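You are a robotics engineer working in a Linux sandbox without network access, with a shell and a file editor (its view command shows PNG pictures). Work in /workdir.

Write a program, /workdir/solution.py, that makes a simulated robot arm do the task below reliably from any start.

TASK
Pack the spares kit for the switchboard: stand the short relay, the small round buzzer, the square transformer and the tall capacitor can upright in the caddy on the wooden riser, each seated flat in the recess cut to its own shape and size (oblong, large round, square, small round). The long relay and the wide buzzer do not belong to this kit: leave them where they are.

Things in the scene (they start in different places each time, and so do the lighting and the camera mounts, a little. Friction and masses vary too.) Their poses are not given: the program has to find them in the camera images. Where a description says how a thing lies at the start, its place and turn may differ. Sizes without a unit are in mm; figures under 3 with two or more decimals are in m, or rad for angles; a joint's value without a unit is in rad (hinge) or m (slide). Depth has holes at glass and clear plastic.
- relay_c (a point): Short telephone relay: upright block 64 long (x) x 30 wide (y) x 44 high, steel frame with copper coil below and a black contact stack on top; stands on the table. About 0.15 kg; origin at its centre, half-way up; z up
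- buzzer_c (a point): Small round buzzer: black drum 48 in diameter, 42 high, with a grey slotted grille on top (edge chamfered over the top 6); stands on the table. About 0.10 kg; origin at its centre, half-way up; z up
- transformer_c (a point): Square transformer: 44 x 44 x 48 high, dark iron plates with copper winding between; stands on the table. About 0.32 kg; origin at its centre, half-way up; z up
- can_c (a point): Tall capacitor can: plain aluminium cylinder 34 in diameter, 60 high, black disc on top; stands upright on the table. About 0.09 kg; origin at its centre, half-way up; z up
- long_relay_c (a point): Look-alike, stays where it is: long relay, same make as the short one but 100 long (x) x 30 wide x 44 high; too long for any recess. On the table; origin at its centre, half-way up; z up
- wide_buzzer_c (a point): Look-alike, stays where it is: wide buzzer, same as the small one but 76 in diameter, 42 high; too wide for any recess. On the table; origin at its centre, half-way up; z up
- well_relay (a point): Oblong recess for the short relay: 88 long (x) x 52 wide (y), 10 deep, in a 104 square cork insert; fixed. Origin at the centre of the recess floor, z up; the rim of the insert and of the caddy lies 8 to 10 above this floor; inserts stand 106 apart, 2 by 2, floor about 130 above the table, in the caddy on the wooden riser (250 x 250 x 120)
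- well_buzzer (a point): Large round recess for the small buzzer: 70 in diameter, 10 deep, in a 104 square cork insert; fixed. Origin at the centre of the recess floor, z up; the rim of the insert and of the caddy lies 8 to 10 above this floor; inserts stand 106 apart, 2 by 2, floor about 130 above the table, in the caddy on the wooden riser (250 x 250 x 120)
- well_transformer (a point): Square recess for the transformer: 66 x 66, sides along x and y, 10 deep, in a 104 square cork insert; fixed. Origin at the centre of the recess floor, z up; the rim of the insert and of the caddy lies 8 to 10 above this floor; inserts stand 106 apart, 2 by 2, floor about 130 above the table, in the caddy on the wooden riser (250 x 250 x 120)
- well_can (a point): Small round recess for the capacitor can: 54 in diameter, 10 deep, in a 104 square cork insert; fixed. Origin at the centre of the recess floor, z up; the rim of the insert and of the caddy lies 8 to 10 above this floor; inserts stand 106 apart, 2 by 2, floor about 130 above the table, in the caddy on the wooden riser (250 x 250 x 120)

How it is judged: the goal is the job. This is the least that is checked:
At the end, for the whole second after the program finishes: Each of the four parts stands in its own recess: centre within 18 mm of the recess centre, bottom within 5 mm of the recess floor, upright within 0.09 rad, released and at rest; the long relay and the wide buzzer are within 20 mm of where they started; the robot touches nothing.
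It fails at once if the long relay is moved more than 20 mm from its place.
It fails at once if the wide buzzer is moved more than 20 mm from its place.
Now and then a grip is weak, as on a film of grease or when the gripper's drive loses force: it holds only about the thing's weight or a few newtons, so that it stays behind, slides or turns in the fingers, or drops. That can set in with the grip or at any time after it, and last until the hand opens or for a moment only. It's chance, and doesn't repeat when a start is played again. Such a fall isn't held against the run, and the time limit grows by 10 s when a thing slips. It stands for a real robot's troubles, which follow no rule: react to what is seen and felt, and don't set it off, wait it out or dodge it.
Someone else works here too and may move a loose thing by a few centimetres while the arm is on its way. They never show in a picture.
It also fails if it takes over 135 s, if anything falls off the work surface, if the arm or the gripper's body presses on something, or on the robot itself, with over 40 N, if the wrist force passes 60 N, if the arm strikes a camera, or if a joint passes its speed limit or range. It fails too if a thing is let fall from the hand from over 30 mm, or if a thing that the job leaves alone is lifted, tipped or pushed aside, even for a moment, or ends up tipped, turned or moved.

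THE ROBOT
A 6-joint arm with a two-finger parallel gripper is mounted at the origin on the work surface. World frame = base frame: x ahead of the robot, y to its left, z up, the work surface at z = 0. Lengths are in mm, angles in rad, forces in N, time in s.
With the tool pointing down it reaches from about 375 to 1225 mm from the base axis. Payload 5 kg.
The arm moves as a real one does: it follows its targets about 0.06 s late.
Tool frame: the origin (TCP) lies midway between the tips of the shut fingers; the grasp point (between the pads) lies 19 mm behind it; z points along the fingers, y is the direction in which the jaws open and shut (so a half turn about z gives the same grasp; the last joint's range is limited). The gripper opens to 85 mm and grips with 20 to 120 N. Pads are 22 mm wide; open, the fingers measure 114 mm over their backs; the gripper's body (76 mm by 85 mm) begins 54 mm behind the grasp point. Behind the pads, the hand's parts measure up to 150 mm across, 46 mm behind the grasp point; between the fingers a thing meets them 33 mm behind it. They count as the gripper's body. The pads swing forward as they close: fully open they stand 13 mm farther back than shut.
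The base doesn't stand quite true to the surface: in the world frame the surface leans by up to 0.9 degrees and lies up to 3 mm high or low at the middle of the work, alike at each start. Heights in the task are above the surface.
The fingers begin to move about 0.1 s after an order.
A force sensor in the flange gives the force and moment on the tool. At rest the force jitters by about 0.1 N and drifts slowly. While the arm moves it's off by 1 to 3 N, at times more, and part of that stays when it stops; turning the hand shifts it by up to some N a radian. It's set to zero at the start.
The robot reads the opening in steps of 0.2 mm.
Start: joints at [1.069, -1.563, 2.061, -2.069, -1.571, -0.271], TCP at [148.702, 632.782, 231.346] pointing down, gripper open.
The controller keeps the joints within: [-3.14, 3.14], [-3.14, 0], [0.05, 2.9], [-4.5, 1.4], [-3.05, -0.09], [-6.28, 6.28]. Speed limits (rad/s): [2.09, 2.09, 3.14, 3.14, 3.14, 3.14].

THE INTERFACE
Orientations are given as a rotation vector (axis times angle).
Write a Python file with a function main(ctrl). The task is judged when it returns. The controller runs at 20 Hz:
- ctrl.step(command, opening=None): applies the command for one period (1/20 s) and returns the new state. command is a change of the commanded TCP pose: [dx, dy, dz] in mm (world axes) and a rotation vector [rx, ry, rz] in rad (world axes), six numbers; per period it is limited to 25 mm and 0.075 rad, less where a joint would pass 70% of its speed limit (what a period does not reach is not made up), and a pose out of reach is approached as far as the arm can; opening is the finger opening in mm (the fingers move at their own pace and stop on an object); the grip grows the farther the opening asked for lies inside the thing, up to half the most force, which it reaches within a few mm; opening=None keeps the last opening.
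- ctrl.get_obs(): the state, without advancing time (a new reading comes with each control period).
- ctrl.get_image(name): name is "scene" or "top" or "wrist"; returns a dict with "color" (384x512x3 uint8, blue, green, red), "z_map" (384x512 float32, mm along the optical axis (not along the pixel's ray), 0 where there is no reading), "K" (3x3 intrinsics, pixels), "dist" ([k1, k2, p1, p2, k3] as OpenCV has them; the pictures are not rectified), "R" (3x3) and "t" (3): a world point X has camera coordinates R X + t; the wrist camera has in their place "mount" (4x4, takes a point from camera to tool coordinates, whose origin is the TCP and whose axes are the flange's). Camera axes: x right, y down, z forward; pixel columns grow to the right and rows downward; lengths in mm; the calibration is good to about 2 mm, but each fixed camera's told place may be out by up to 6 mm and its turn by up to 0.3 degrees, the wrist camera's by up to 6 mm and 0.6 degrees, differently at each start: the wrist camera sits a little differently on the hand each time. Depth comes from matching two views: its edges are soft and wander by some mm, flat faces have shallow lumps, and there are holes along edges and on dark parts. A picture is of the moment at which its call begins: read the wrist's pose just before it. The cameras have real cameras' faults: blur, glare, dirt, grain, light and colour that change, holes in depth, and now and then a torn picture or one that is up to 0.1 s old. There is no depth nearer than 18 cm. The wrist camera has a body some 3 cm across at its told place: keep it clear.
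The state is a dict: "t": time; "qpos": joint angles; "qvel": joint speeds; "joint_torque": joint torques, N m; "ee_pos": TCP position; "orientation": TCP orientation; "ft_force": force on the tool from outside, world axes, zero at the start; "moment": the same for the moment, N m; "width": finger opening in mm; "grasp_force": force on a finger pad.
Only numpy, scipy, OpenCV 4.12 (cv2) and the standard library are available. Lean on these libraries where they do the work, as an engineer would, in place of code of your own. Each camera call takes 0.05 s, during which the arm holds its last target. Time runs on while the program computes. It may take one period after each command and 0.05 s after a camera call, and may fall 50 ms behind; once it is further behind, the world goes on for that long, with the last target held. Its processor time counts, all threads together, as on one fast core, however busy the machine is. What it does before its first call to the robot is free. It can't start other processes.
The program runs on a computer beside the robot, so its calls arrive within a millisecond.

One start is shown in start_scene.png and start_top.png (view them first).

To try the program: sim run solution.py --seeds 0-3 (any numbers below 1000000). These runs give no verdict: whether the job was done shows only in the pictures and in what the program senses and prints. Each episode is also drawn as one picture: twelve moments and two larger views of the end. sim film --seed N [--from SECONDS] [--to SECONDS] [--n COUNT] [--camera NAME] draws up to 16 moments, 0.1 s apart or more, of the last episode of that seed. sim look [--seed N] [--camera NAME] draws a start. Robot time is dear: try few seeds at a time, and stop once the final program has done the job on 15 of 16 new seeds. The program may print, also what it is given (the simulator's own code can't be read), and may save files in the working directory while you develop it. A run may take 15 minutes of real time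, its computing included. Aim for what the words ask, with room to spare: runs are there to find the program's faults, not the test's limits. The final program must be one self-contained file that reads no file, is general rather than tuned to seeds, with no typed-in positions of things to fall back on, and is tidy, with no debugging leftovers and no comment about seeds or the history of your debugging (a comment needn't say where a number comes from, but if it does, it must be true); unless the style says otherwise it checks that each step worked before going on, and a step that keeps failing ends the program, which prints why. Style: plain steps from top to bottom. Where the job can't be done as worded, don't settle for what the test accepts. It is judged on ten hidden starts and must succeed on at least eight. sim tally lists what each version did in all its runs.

View /workdir/start_scene.png

View /workdir/start_top.png

```bash
cd /workdir; ls -la; sim --help; sim run --help; sim look --help; sim film --help; nproc; python3 -c "import cv2,scipy,numpy;print(cv2.__version__,scipy.__version__,numpy.__version__)"; python3 -c "import matplotlib"
```

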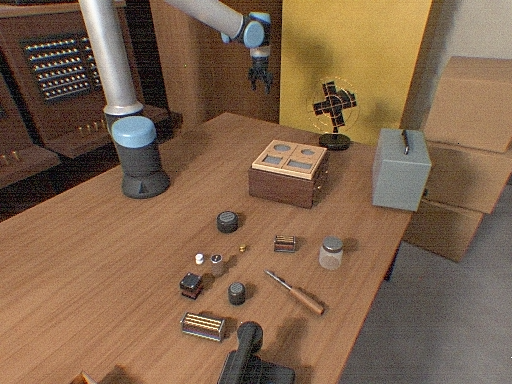

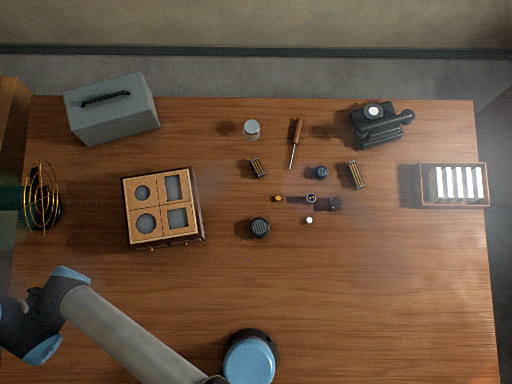

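```text
total 760
drwxr-xr-x  3 agent agent   4096 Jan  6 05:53 .
drwxr-xr-x 23 root  root    4096 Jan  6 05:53 ..
drwxr-xr-x  2 agent agent   4096 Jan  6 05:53 pics
-rw-r--r--  1 agent agent 425638 Jan  1  1970 start_scene.png
-rw-r--r--  1 agent agent 338115 Jan  1  1970 start_top.png
usage: sim [-h] {run,look,film,tally} ...

positional arguments:
  {run,look,film,tally}

options:
  -h, --help            show this help message and exit
usage: sim run [-h] [--seeds SEEDS] [--film] program

positional arguments:
  program

options:
  -h, --help     show this help message and exit
  --seeds SEEDS
  --film
usage: sim look [-h] [--seed SEED] [--camera CAMERA]

options:
  -h, --help       show this help message and exit
  --seed SEED
  --camera CAMERA
usage: sim film [-h] [--seed SEED] [--from START] [--to STOP] [--n N]
                [--camera CAMERA]

options:
  -h, --help       show this help message and exit
  --seed SEED
  --from START
  --to STOP
  --n N
  --camera CAMERA
4
4.12.0 1.16.1 2.3.5
Traceback (most recent call last):
  File "<string>", line 1, in <module>
    import matplotlib
ModuleNotFoundError: No module named 'matplotlib'
```

```bash
cd /workdir; for s in 1 2 3 4 5 6; do sim look --seed $s --camera top; done; sim look --seed 1 --camera wrist; ls pics; sim tally
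```

```text
picture: /workdir/pics/look_1.png
picture: /workdir/pics/look_2.png
picture: /workdir/pics/look_3.png
picture: /workdir/pics/look_4.png
picture: /workdir/pics/look_5.png
picture: /workdir/pics/look_6.png
picture: /workdir/pics/look_7.png
look_1.png
look_2.png
look_3.png
look_4.png
look_5.png
look_6.png
look_7.png
no runs yet
```

```bash
cd /workdir; python3 -c "
import cv2,numpy as np
im=[cv2.imread(f'pics/look_{i}.png') for i in range(1,8)]
print([i.shape for i in im])
cv2.imwrite('m.png',np.vstack([np.hstack(im[0:3]),np.hstack(im[3:6])]))"
```

View /workdir/m.png

View /workdir/pics/look_7.png

```text
[(384, 512, 3), (384, 512, 3), (384, 512, 3), (384, 512, 3), (384, 512, 3), (384, 512, 3), (384, 512, 3)]
```

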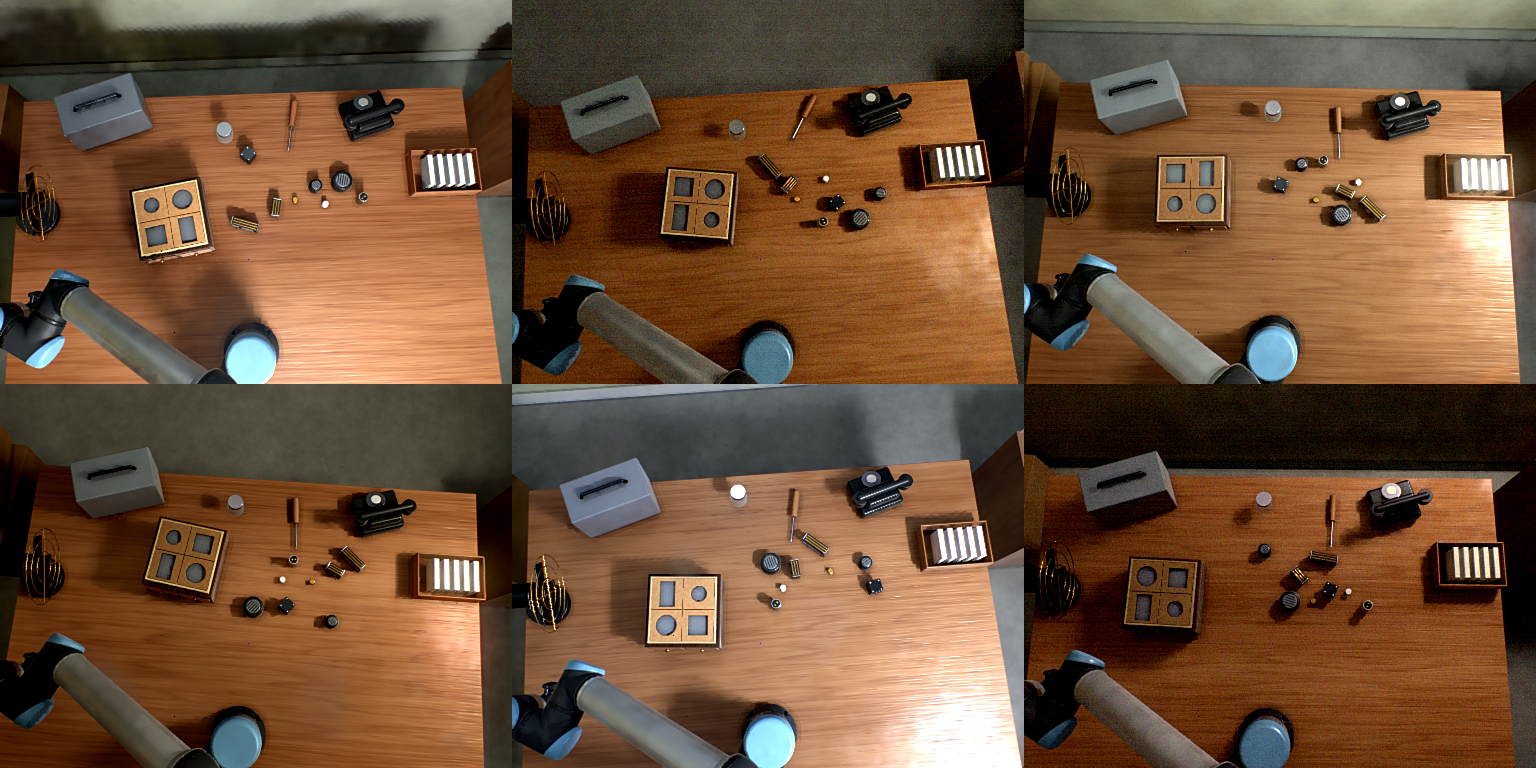

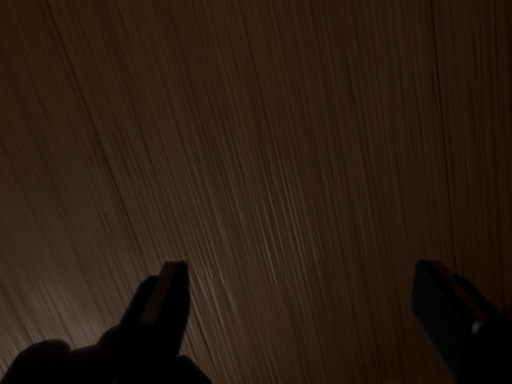

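```bash
cd /workdir; mkdir -p data; cat > probe.py <<'E'
import numpy as np, pickle, time, os
from scipy.spatial.transform import Rotation as Ro
def main(ctrl):
    np.set_printoptions(precision=3,suppress=True)
    rec=[]
    def snap(n):
        o=ctrl.get_obs(); im=ctrl.get_image(n); rec.append((n,o,im)); return im
    o=ctrl.get_obs(); print(o)
    for n in ['top','scene','wrist']:
        im=snap(n); print(n,{k:v for k,v in im.items() if k not in('color','z_map')})
    for n in ['top','top','scene']: snap(n)
    S=dict(p=np.array(o['ee_pos']),r=Ro.from_rotvec(o['orientation']))
    print(S['r'].as_matrix())
    r0=S['r']
    def go(p,yaw):
        p=np.array(p,float); r=Ro.from_rotvec([0,0,yaw])*r0
        d=p-S['p']; w=(r*S['r'].inv()).as_rotvec()
        n=int(max(np.linalg.norm(d)/12,np.linalg.norm(w)/0.04,8))
        s=np.diff((1-np.cos(np.linspace(0,np.pi,n+1)))/2)
        for k in s: ctrl.step(np.r_[d*k,w*k])
        for k in range(6): o=ctrl.step(np.zeros(6))
        S['p']=p;S['r']=r
        print(o['t'],p,o['ee_pos'],o['qpos'],o['ft_force'])
    go([200,600,380],0)
    for p,y in [([520,280,380],-1.34),([520,280,280],-1.34),([520,280,280],0),([560,-50,300],-1.34),([560,-250,300],-1.34),([560,-200,160],-1.34),([560,-200,160],-2.9)]:
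        go(p,y); snap('wrist'); snap('wrist')
    snap('top');snap('scene')
    pickle.dump(rec,open('data/p%d.pkl'%int(rec[0][2]['t'][0]*1000%100000),'wb'))
E
sim run probe.py --seeds 2; ls data
```

```text
seed 2: ran (14.35 s)
  peaks (forces smoothed over 0.04 s; joint_speed as a share of its limit): {'wrist_N': 3.73, 'joint_speed': 0.4}; upsets: ['relay was moved 19 mm at 10.1 s']
  printed:
    {'t': 0.0, 'qpos': array([ 1.069, -1.563,  2.061, -2.069, -1.571, -0.271]), 'qvel': array([-0.   , -0.001,  0.001,  0.001, -0.   , -0.001]), 'joint_torque': array([ -0.022, -42.77 , -41.288,  -4.102,  -0.01 ,  -0.005]), 'ee_pos': array([148.688, 632.778, 231.335]), 'orientation': array([-2.462, -1.951, -0.   ]), 'ft_force': array([0., 0., 0.]), 'moment': array([-0.   ,  0.002,  0.001]), 'grasp_force': 0.0, 'width': 85.32000000000001}
    top {'K': array([[487.061,   0.   , 249.815],
           [  0.   , 486.645, 186.849],
           [  0.   ,   0.   ,   1.   ]]), 'dist': array([0., 0., 0., 0., 0.]), 'R': array([[-0.069, -0.998, -0.007],
           [-0.976,  0.069, -0.207],
           [ 0.207, -0.008, -0.978]]), 't': array([  19.737,  568.793, 1691.257])}
    scene {'K': array([[327.84,   0.  , 253.34],
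           [  0.  , 327.84, 196.54],
           [  0.  ,   0.  ,   1.  ]]), 'dist': array([0.05, 0.  , 0.  , 0.  , 0.  ]), 'R': array([[ 0.834,  0.552, -0.017],
           [ 0.322, -0.51 , -0.798],
           [-0.449,  0.66 , -0.602]]), 't': array([-448.531, -107.059, 1332.356])}
    wrist {'K': array([[389.904,   0.   , 260.849],
           [  0.   , 389.904, 182.316],
           [  0.   ,   0.   ,   1.   ]]), 'dist': array([0., 0., 0., 0., 0.]), 'mount': array([[   0.001,   -0.952,   -0.307,   80.121],
           [   1.   ,    0.001,   -0.   ,  -18.468],
           [   0.   ,   -0.307,    0.952, -142.775],
           [   0.   ,    0.   ,    0.   ,    1.   ]])}
    [[ 0.229  0.973  0.   ]
     [ 0.973 -0.229  0.   ]
     [ 0.     0.    -1.   ]]
    1.25 [200. 600. 380.] [200.027 600.003 380.026] [ 0.97  -1.686  1.897 -1.783 -1.571 -0.37 ] [-0.187 -0.219  0.234]
    3.4 [520. 280. 380.] [520.026 279.989 380.008] [ 0.195 -1.76   1.959 -1.77  -1.571  0.195] [-2.33  -1.25   0.047]
    4.2 [520. 280. 280.] [520.013 279.999 279.981] [ 0.195 -1.707  2.099 -1.963 -1.571  0.195] [-2.383 -1.52   0.313]
    6.25 [520. 280. 280.] [520.013 280.007 280.006] [ 0.195 -1.707  2.099 -1.963 -1.571 -1.145] [-0.03  -0.091 -0.085]
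    8.3 [560. -50. 300.] [560.014 -50.013 300.009] [-0.404 -1.773  2.115 -1.913 -1.571 -0.404] [-2.427 -0.69   0.218]
    9.5 [ 560. -250.  300.] [ 560.012 -250.026  299.996] [-0.708 -1.68   2.038 -1.93  -1.571 -0.708] [-2.207 -1.091 -0.181]
    10.5 [ 560. -200.  160.] [ 560.006 -199.967  159.979] [-0.64  -1.582  2.229 -2.217 -1.571 -0.64 ] [-2.514 -1.43  -0.044]
    12.85 [ 560. -200.  160.] [ 560.018 -200.009  160.032] [-0.64  -1.582  2.229 -2.217 -1.571  0.92 ] [-4.181  1.034  0.057]
seed 2 drawn, picture: /workdir/pics/film_1_2.png
1 run
p19736.pkl
```

```bash
cd /workdir; cat > v.py <<'E'
import pickle,cv2,numpy as np
rec=pickle.load(open('data/p19736.pkl','rb'))
def dv(z):
    v=z[z>0]; lo,hi=np.percentile(v,[1,99]); d=cv2.applyColorMap(np.clip((z-lo)/(hi-lo)*255,0,255).astype('u1'),cv2.COLORMAP_TURBO); d[z==0]=0; return d
w=[r for r in rec if r[0]=='wrist'][1::2]
w=[w[i] for i in (0,1,3,4,5,6)]
rows=[np.hstack([w[i][2]['color'],dv(w[i][2]['z_map']),w[i+1][2]['color'],dv(w[i+1][2]['z_map'])]) for i in (0,2,4)]
cv2.imwrite('m.png',np.vstack(rows))
E
python3 v.py
```

View /workdir/m.png

View /workdir/pics/film_1_2.png

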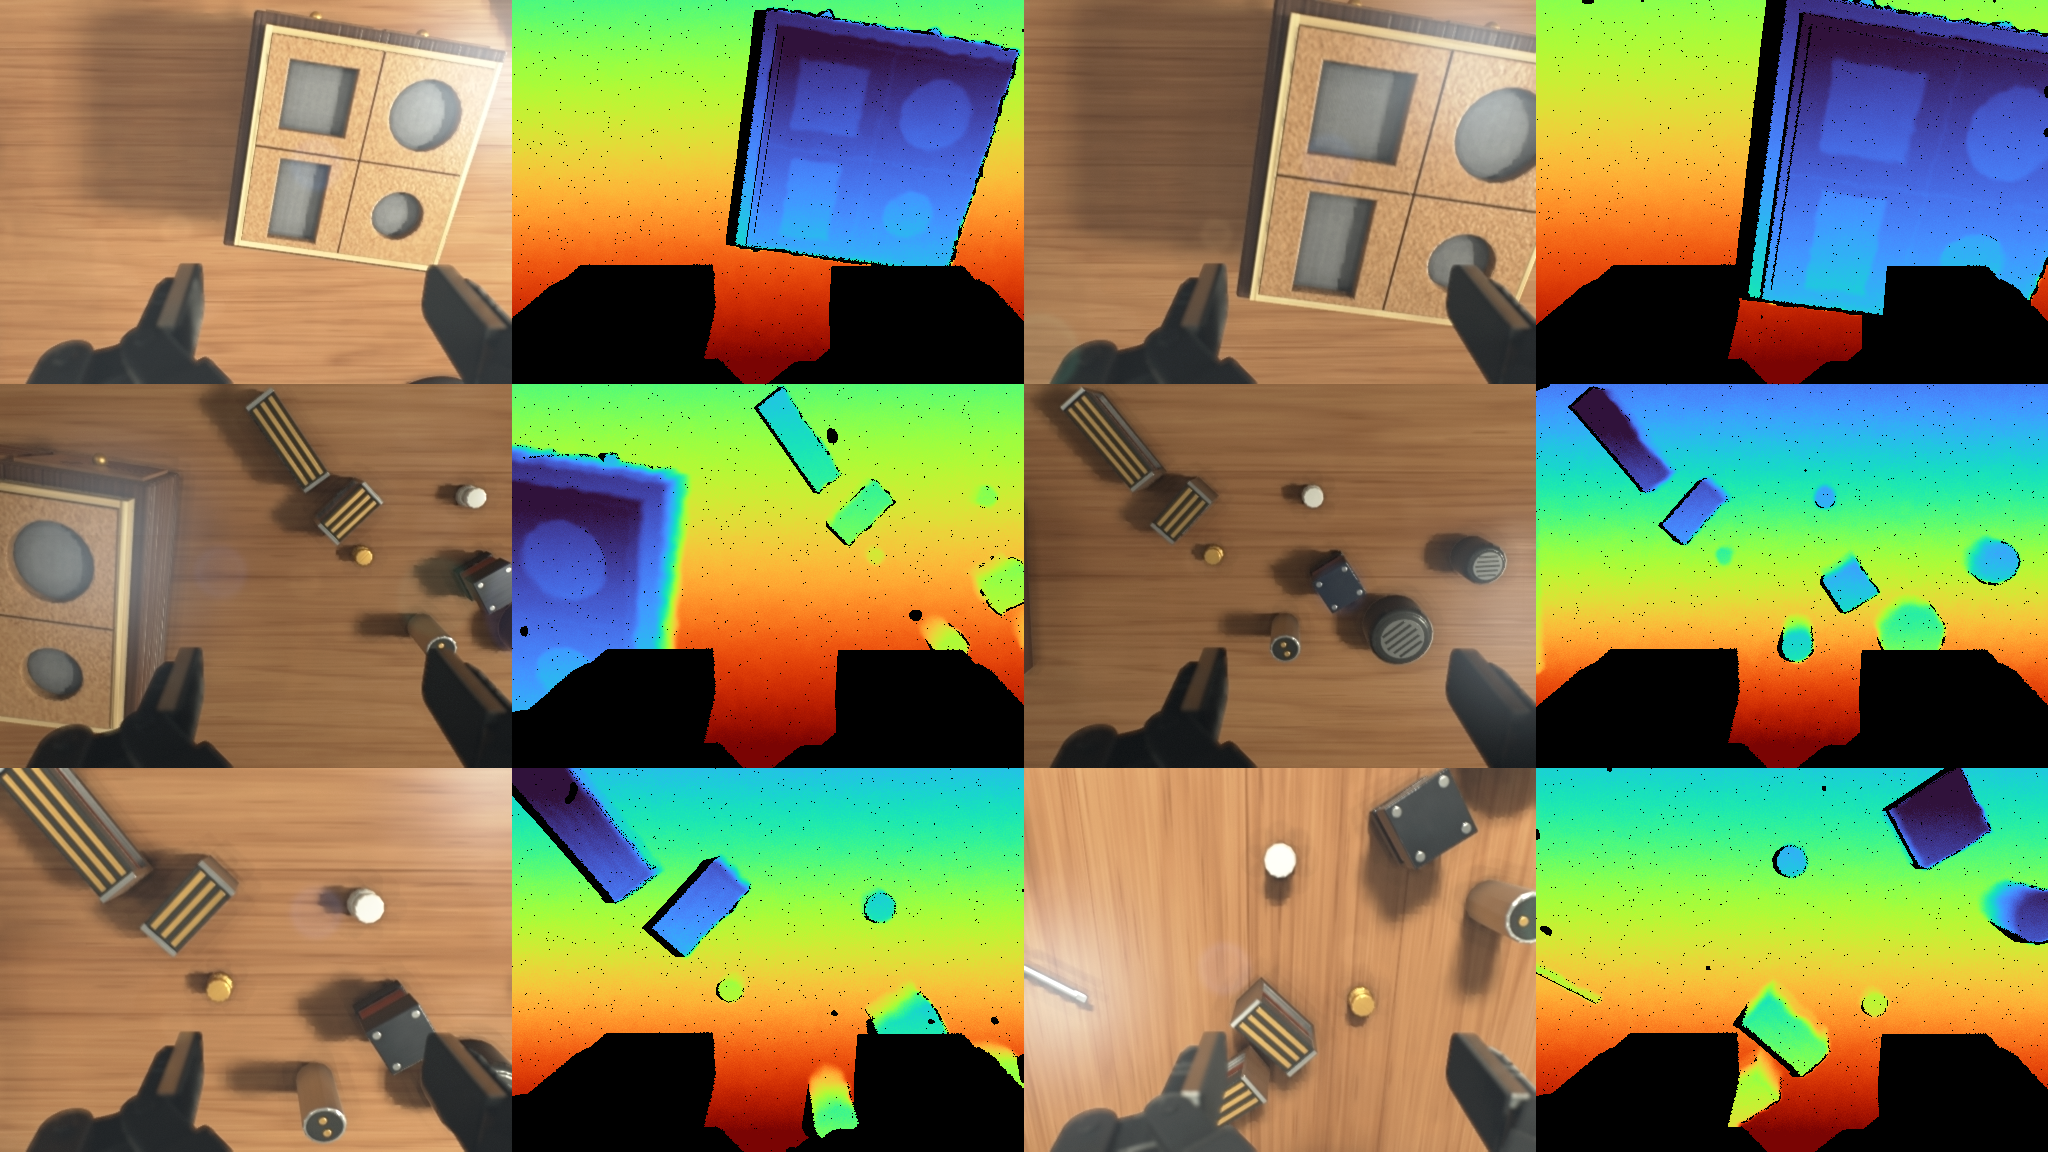

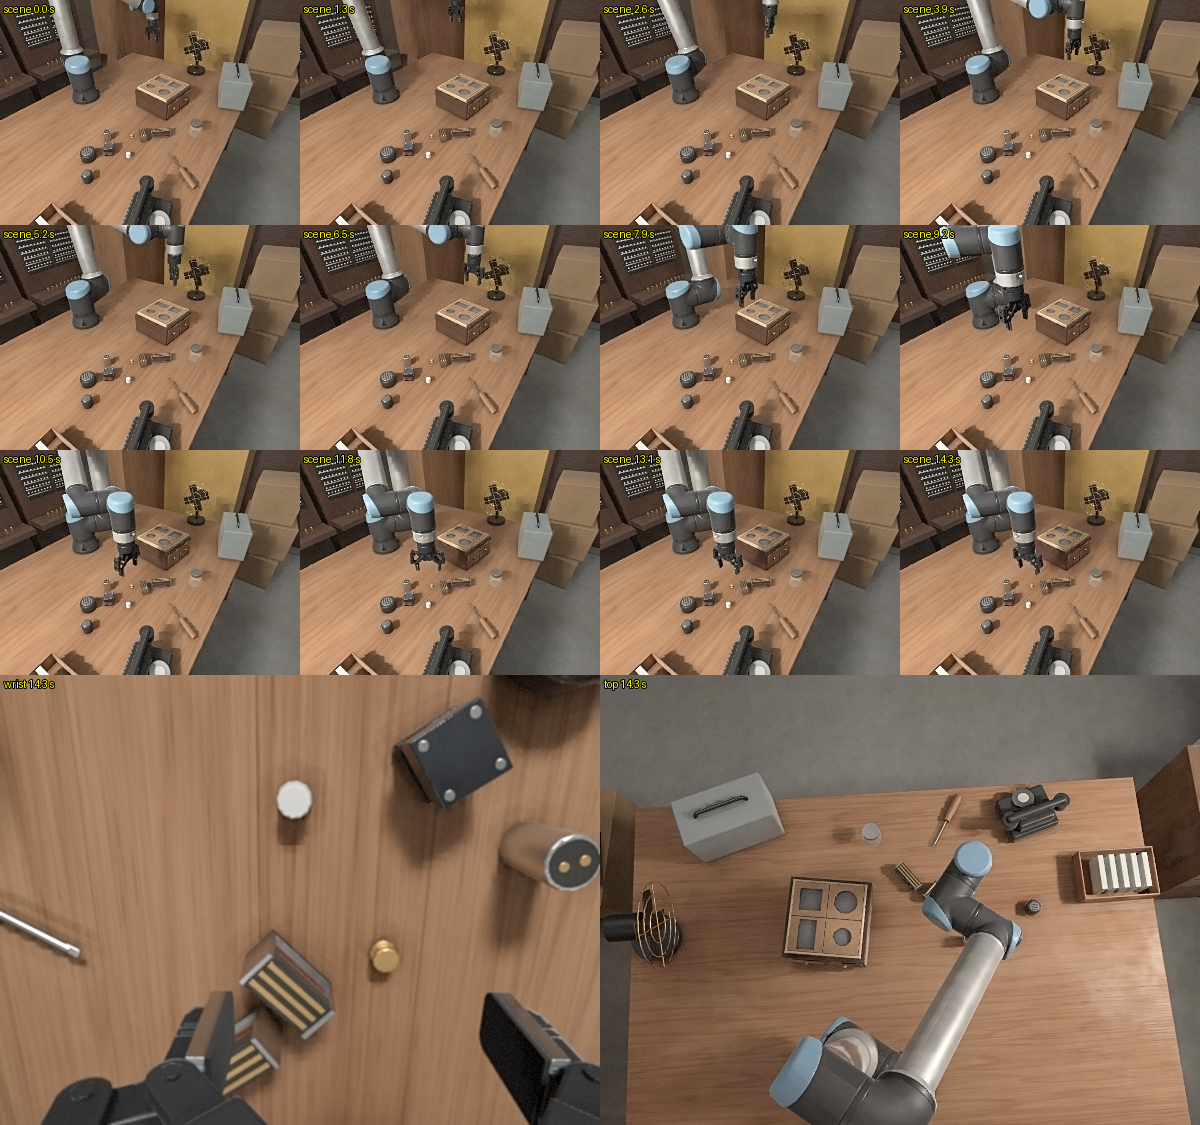

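```bash
cd /workdir; cat > v.py <<'E'
import pickle,cv2,numpy as np
from scipy.spatial.transform import Rotation as Ro
np.set_printoptions(precision=4,suppress=True)
rec=pickle.load(open('data/p19736.pkl','rb'))
def cloud(o,im):
    z=im['z_map'];v,u=np.mgrid[:384,:512]
    n=cv2.undistortPoints(np.stack([u,v],-1).reshape(-1,1,2).astype('f4'),im['K'],im['dist']).reshape(384,512,2)
    P=np.dstack([n*z[...,None],z])[z>0]
    if 'mount' in im:
        R=Ro.from_rotvec(o['orientation']).as_matrix();M=im['mount']
        return (P@M[:3,:3].T+M[:3,3])@R.T+o['ee_pos']
    return (P-im['t'])@im['R']
def plane(P):
    A=np.c_[P[:,:2]-[600,0],np.ones(len(P))];c=np.zeros(3)
    for t in(25,12,6,4,3):
        m=abs(P[:,2]-A@c)<t;c=np.linalg.lstsq(A[m],P[m,2],rcond=None)[0]
    h=P[:,2]-A@c
    print(c,np.std(h[abs(h)<15]));return h
def hm(P,h,res,c,lo,hi):
    n=int(600);H=np.full((n,n),-99.,'f4');ij=((c-P[:,:2])/res+n/2).astype(int);m=((ij>=0)&(ij<n)).all(1)
    np.maximum.at(H,(ij[m,0],ij[m,1]),h[m]);H=np.where(H==-99,cv2.dilate(H,np.ones((2,2))),H)
    d=cv2.applyColorMap(np.clip((H-lo)/(hi-lo)*255,0,255).astype('u1'),cv2.COLORMAP_TURBO);d[H==-99]=0;return d
out=[]
W=[r for r in rec if r[0]=='wrist']
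for r in W: P=cloud(*r[1:]);plane(P)
for r,res,c,lo,hi in[(rec[0],2.2,[600,0],-10,80),(rec[1],2.2,[600,0],-10,80),(W[1],.7,[550,250],115,145),(W[9],.9,[560,-200],-5,65),(W[11],.6,[600,-150],-5,65),(W[13],.6,[560,-200],30,65)]:
    P=cloud(*r[1:]);h=plane(P);out.append(hm(P,h,res,np.array(c),lo,hi))
cv2.imwrite('m.png',np.vstack([np.hstack(out[:3]),np.hstack(out[3:])]))
E
python3 v.py
```

View /workdir/m.png

```text
[0.0054 0.0111 4.7493] 0.8229162716595563
[0.0023 0.0034 5.1703] 1.2893919662911086
[0.0024 0.0036 5.1444] 1.3077406205125455
[0.0023 0.0036 4.6402] 1.0657531905948898
[0.0023 0.0036 4.6696] 1.0712496781491183
[0.0056 0.0082 3.5885] 1.2354811504812382
[0.0055 0.0081 3.603 ] 1.2196284865672764
[0.0008 0.0021 2.5143] 1.7170334558616835
[0.0008 0.002  2.528 ] 1.7068269802871001
[-0.      0.0018  1.0359] 1.681029376956479
[-0.      0.0018  1.0592] 1.6497597878645613
[-0.      0.0018  0.7092] 1.5291639292985406
[0.0001 0.0018 0.7026] 1.514105506180116
[-0.0053  0.0049  1.1182] 1.5456450715300805
[-0.0053  0.005   1.1014] 1.5341438634809834
[0.0013 0.0106 3.5728] 6.043427948483885
[-0.001   0.014   6.9332] 3.3501552856098713
[0.0023 0.0034 5.1703] 1.2893919662911086
[-0.      0.0018  1.0359] 1.681029376956479
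[-0.      0.0018  0.7092] 1.5291639292985406
[-0.0053  0.0049  1.1182] 1.5456450715300805
```

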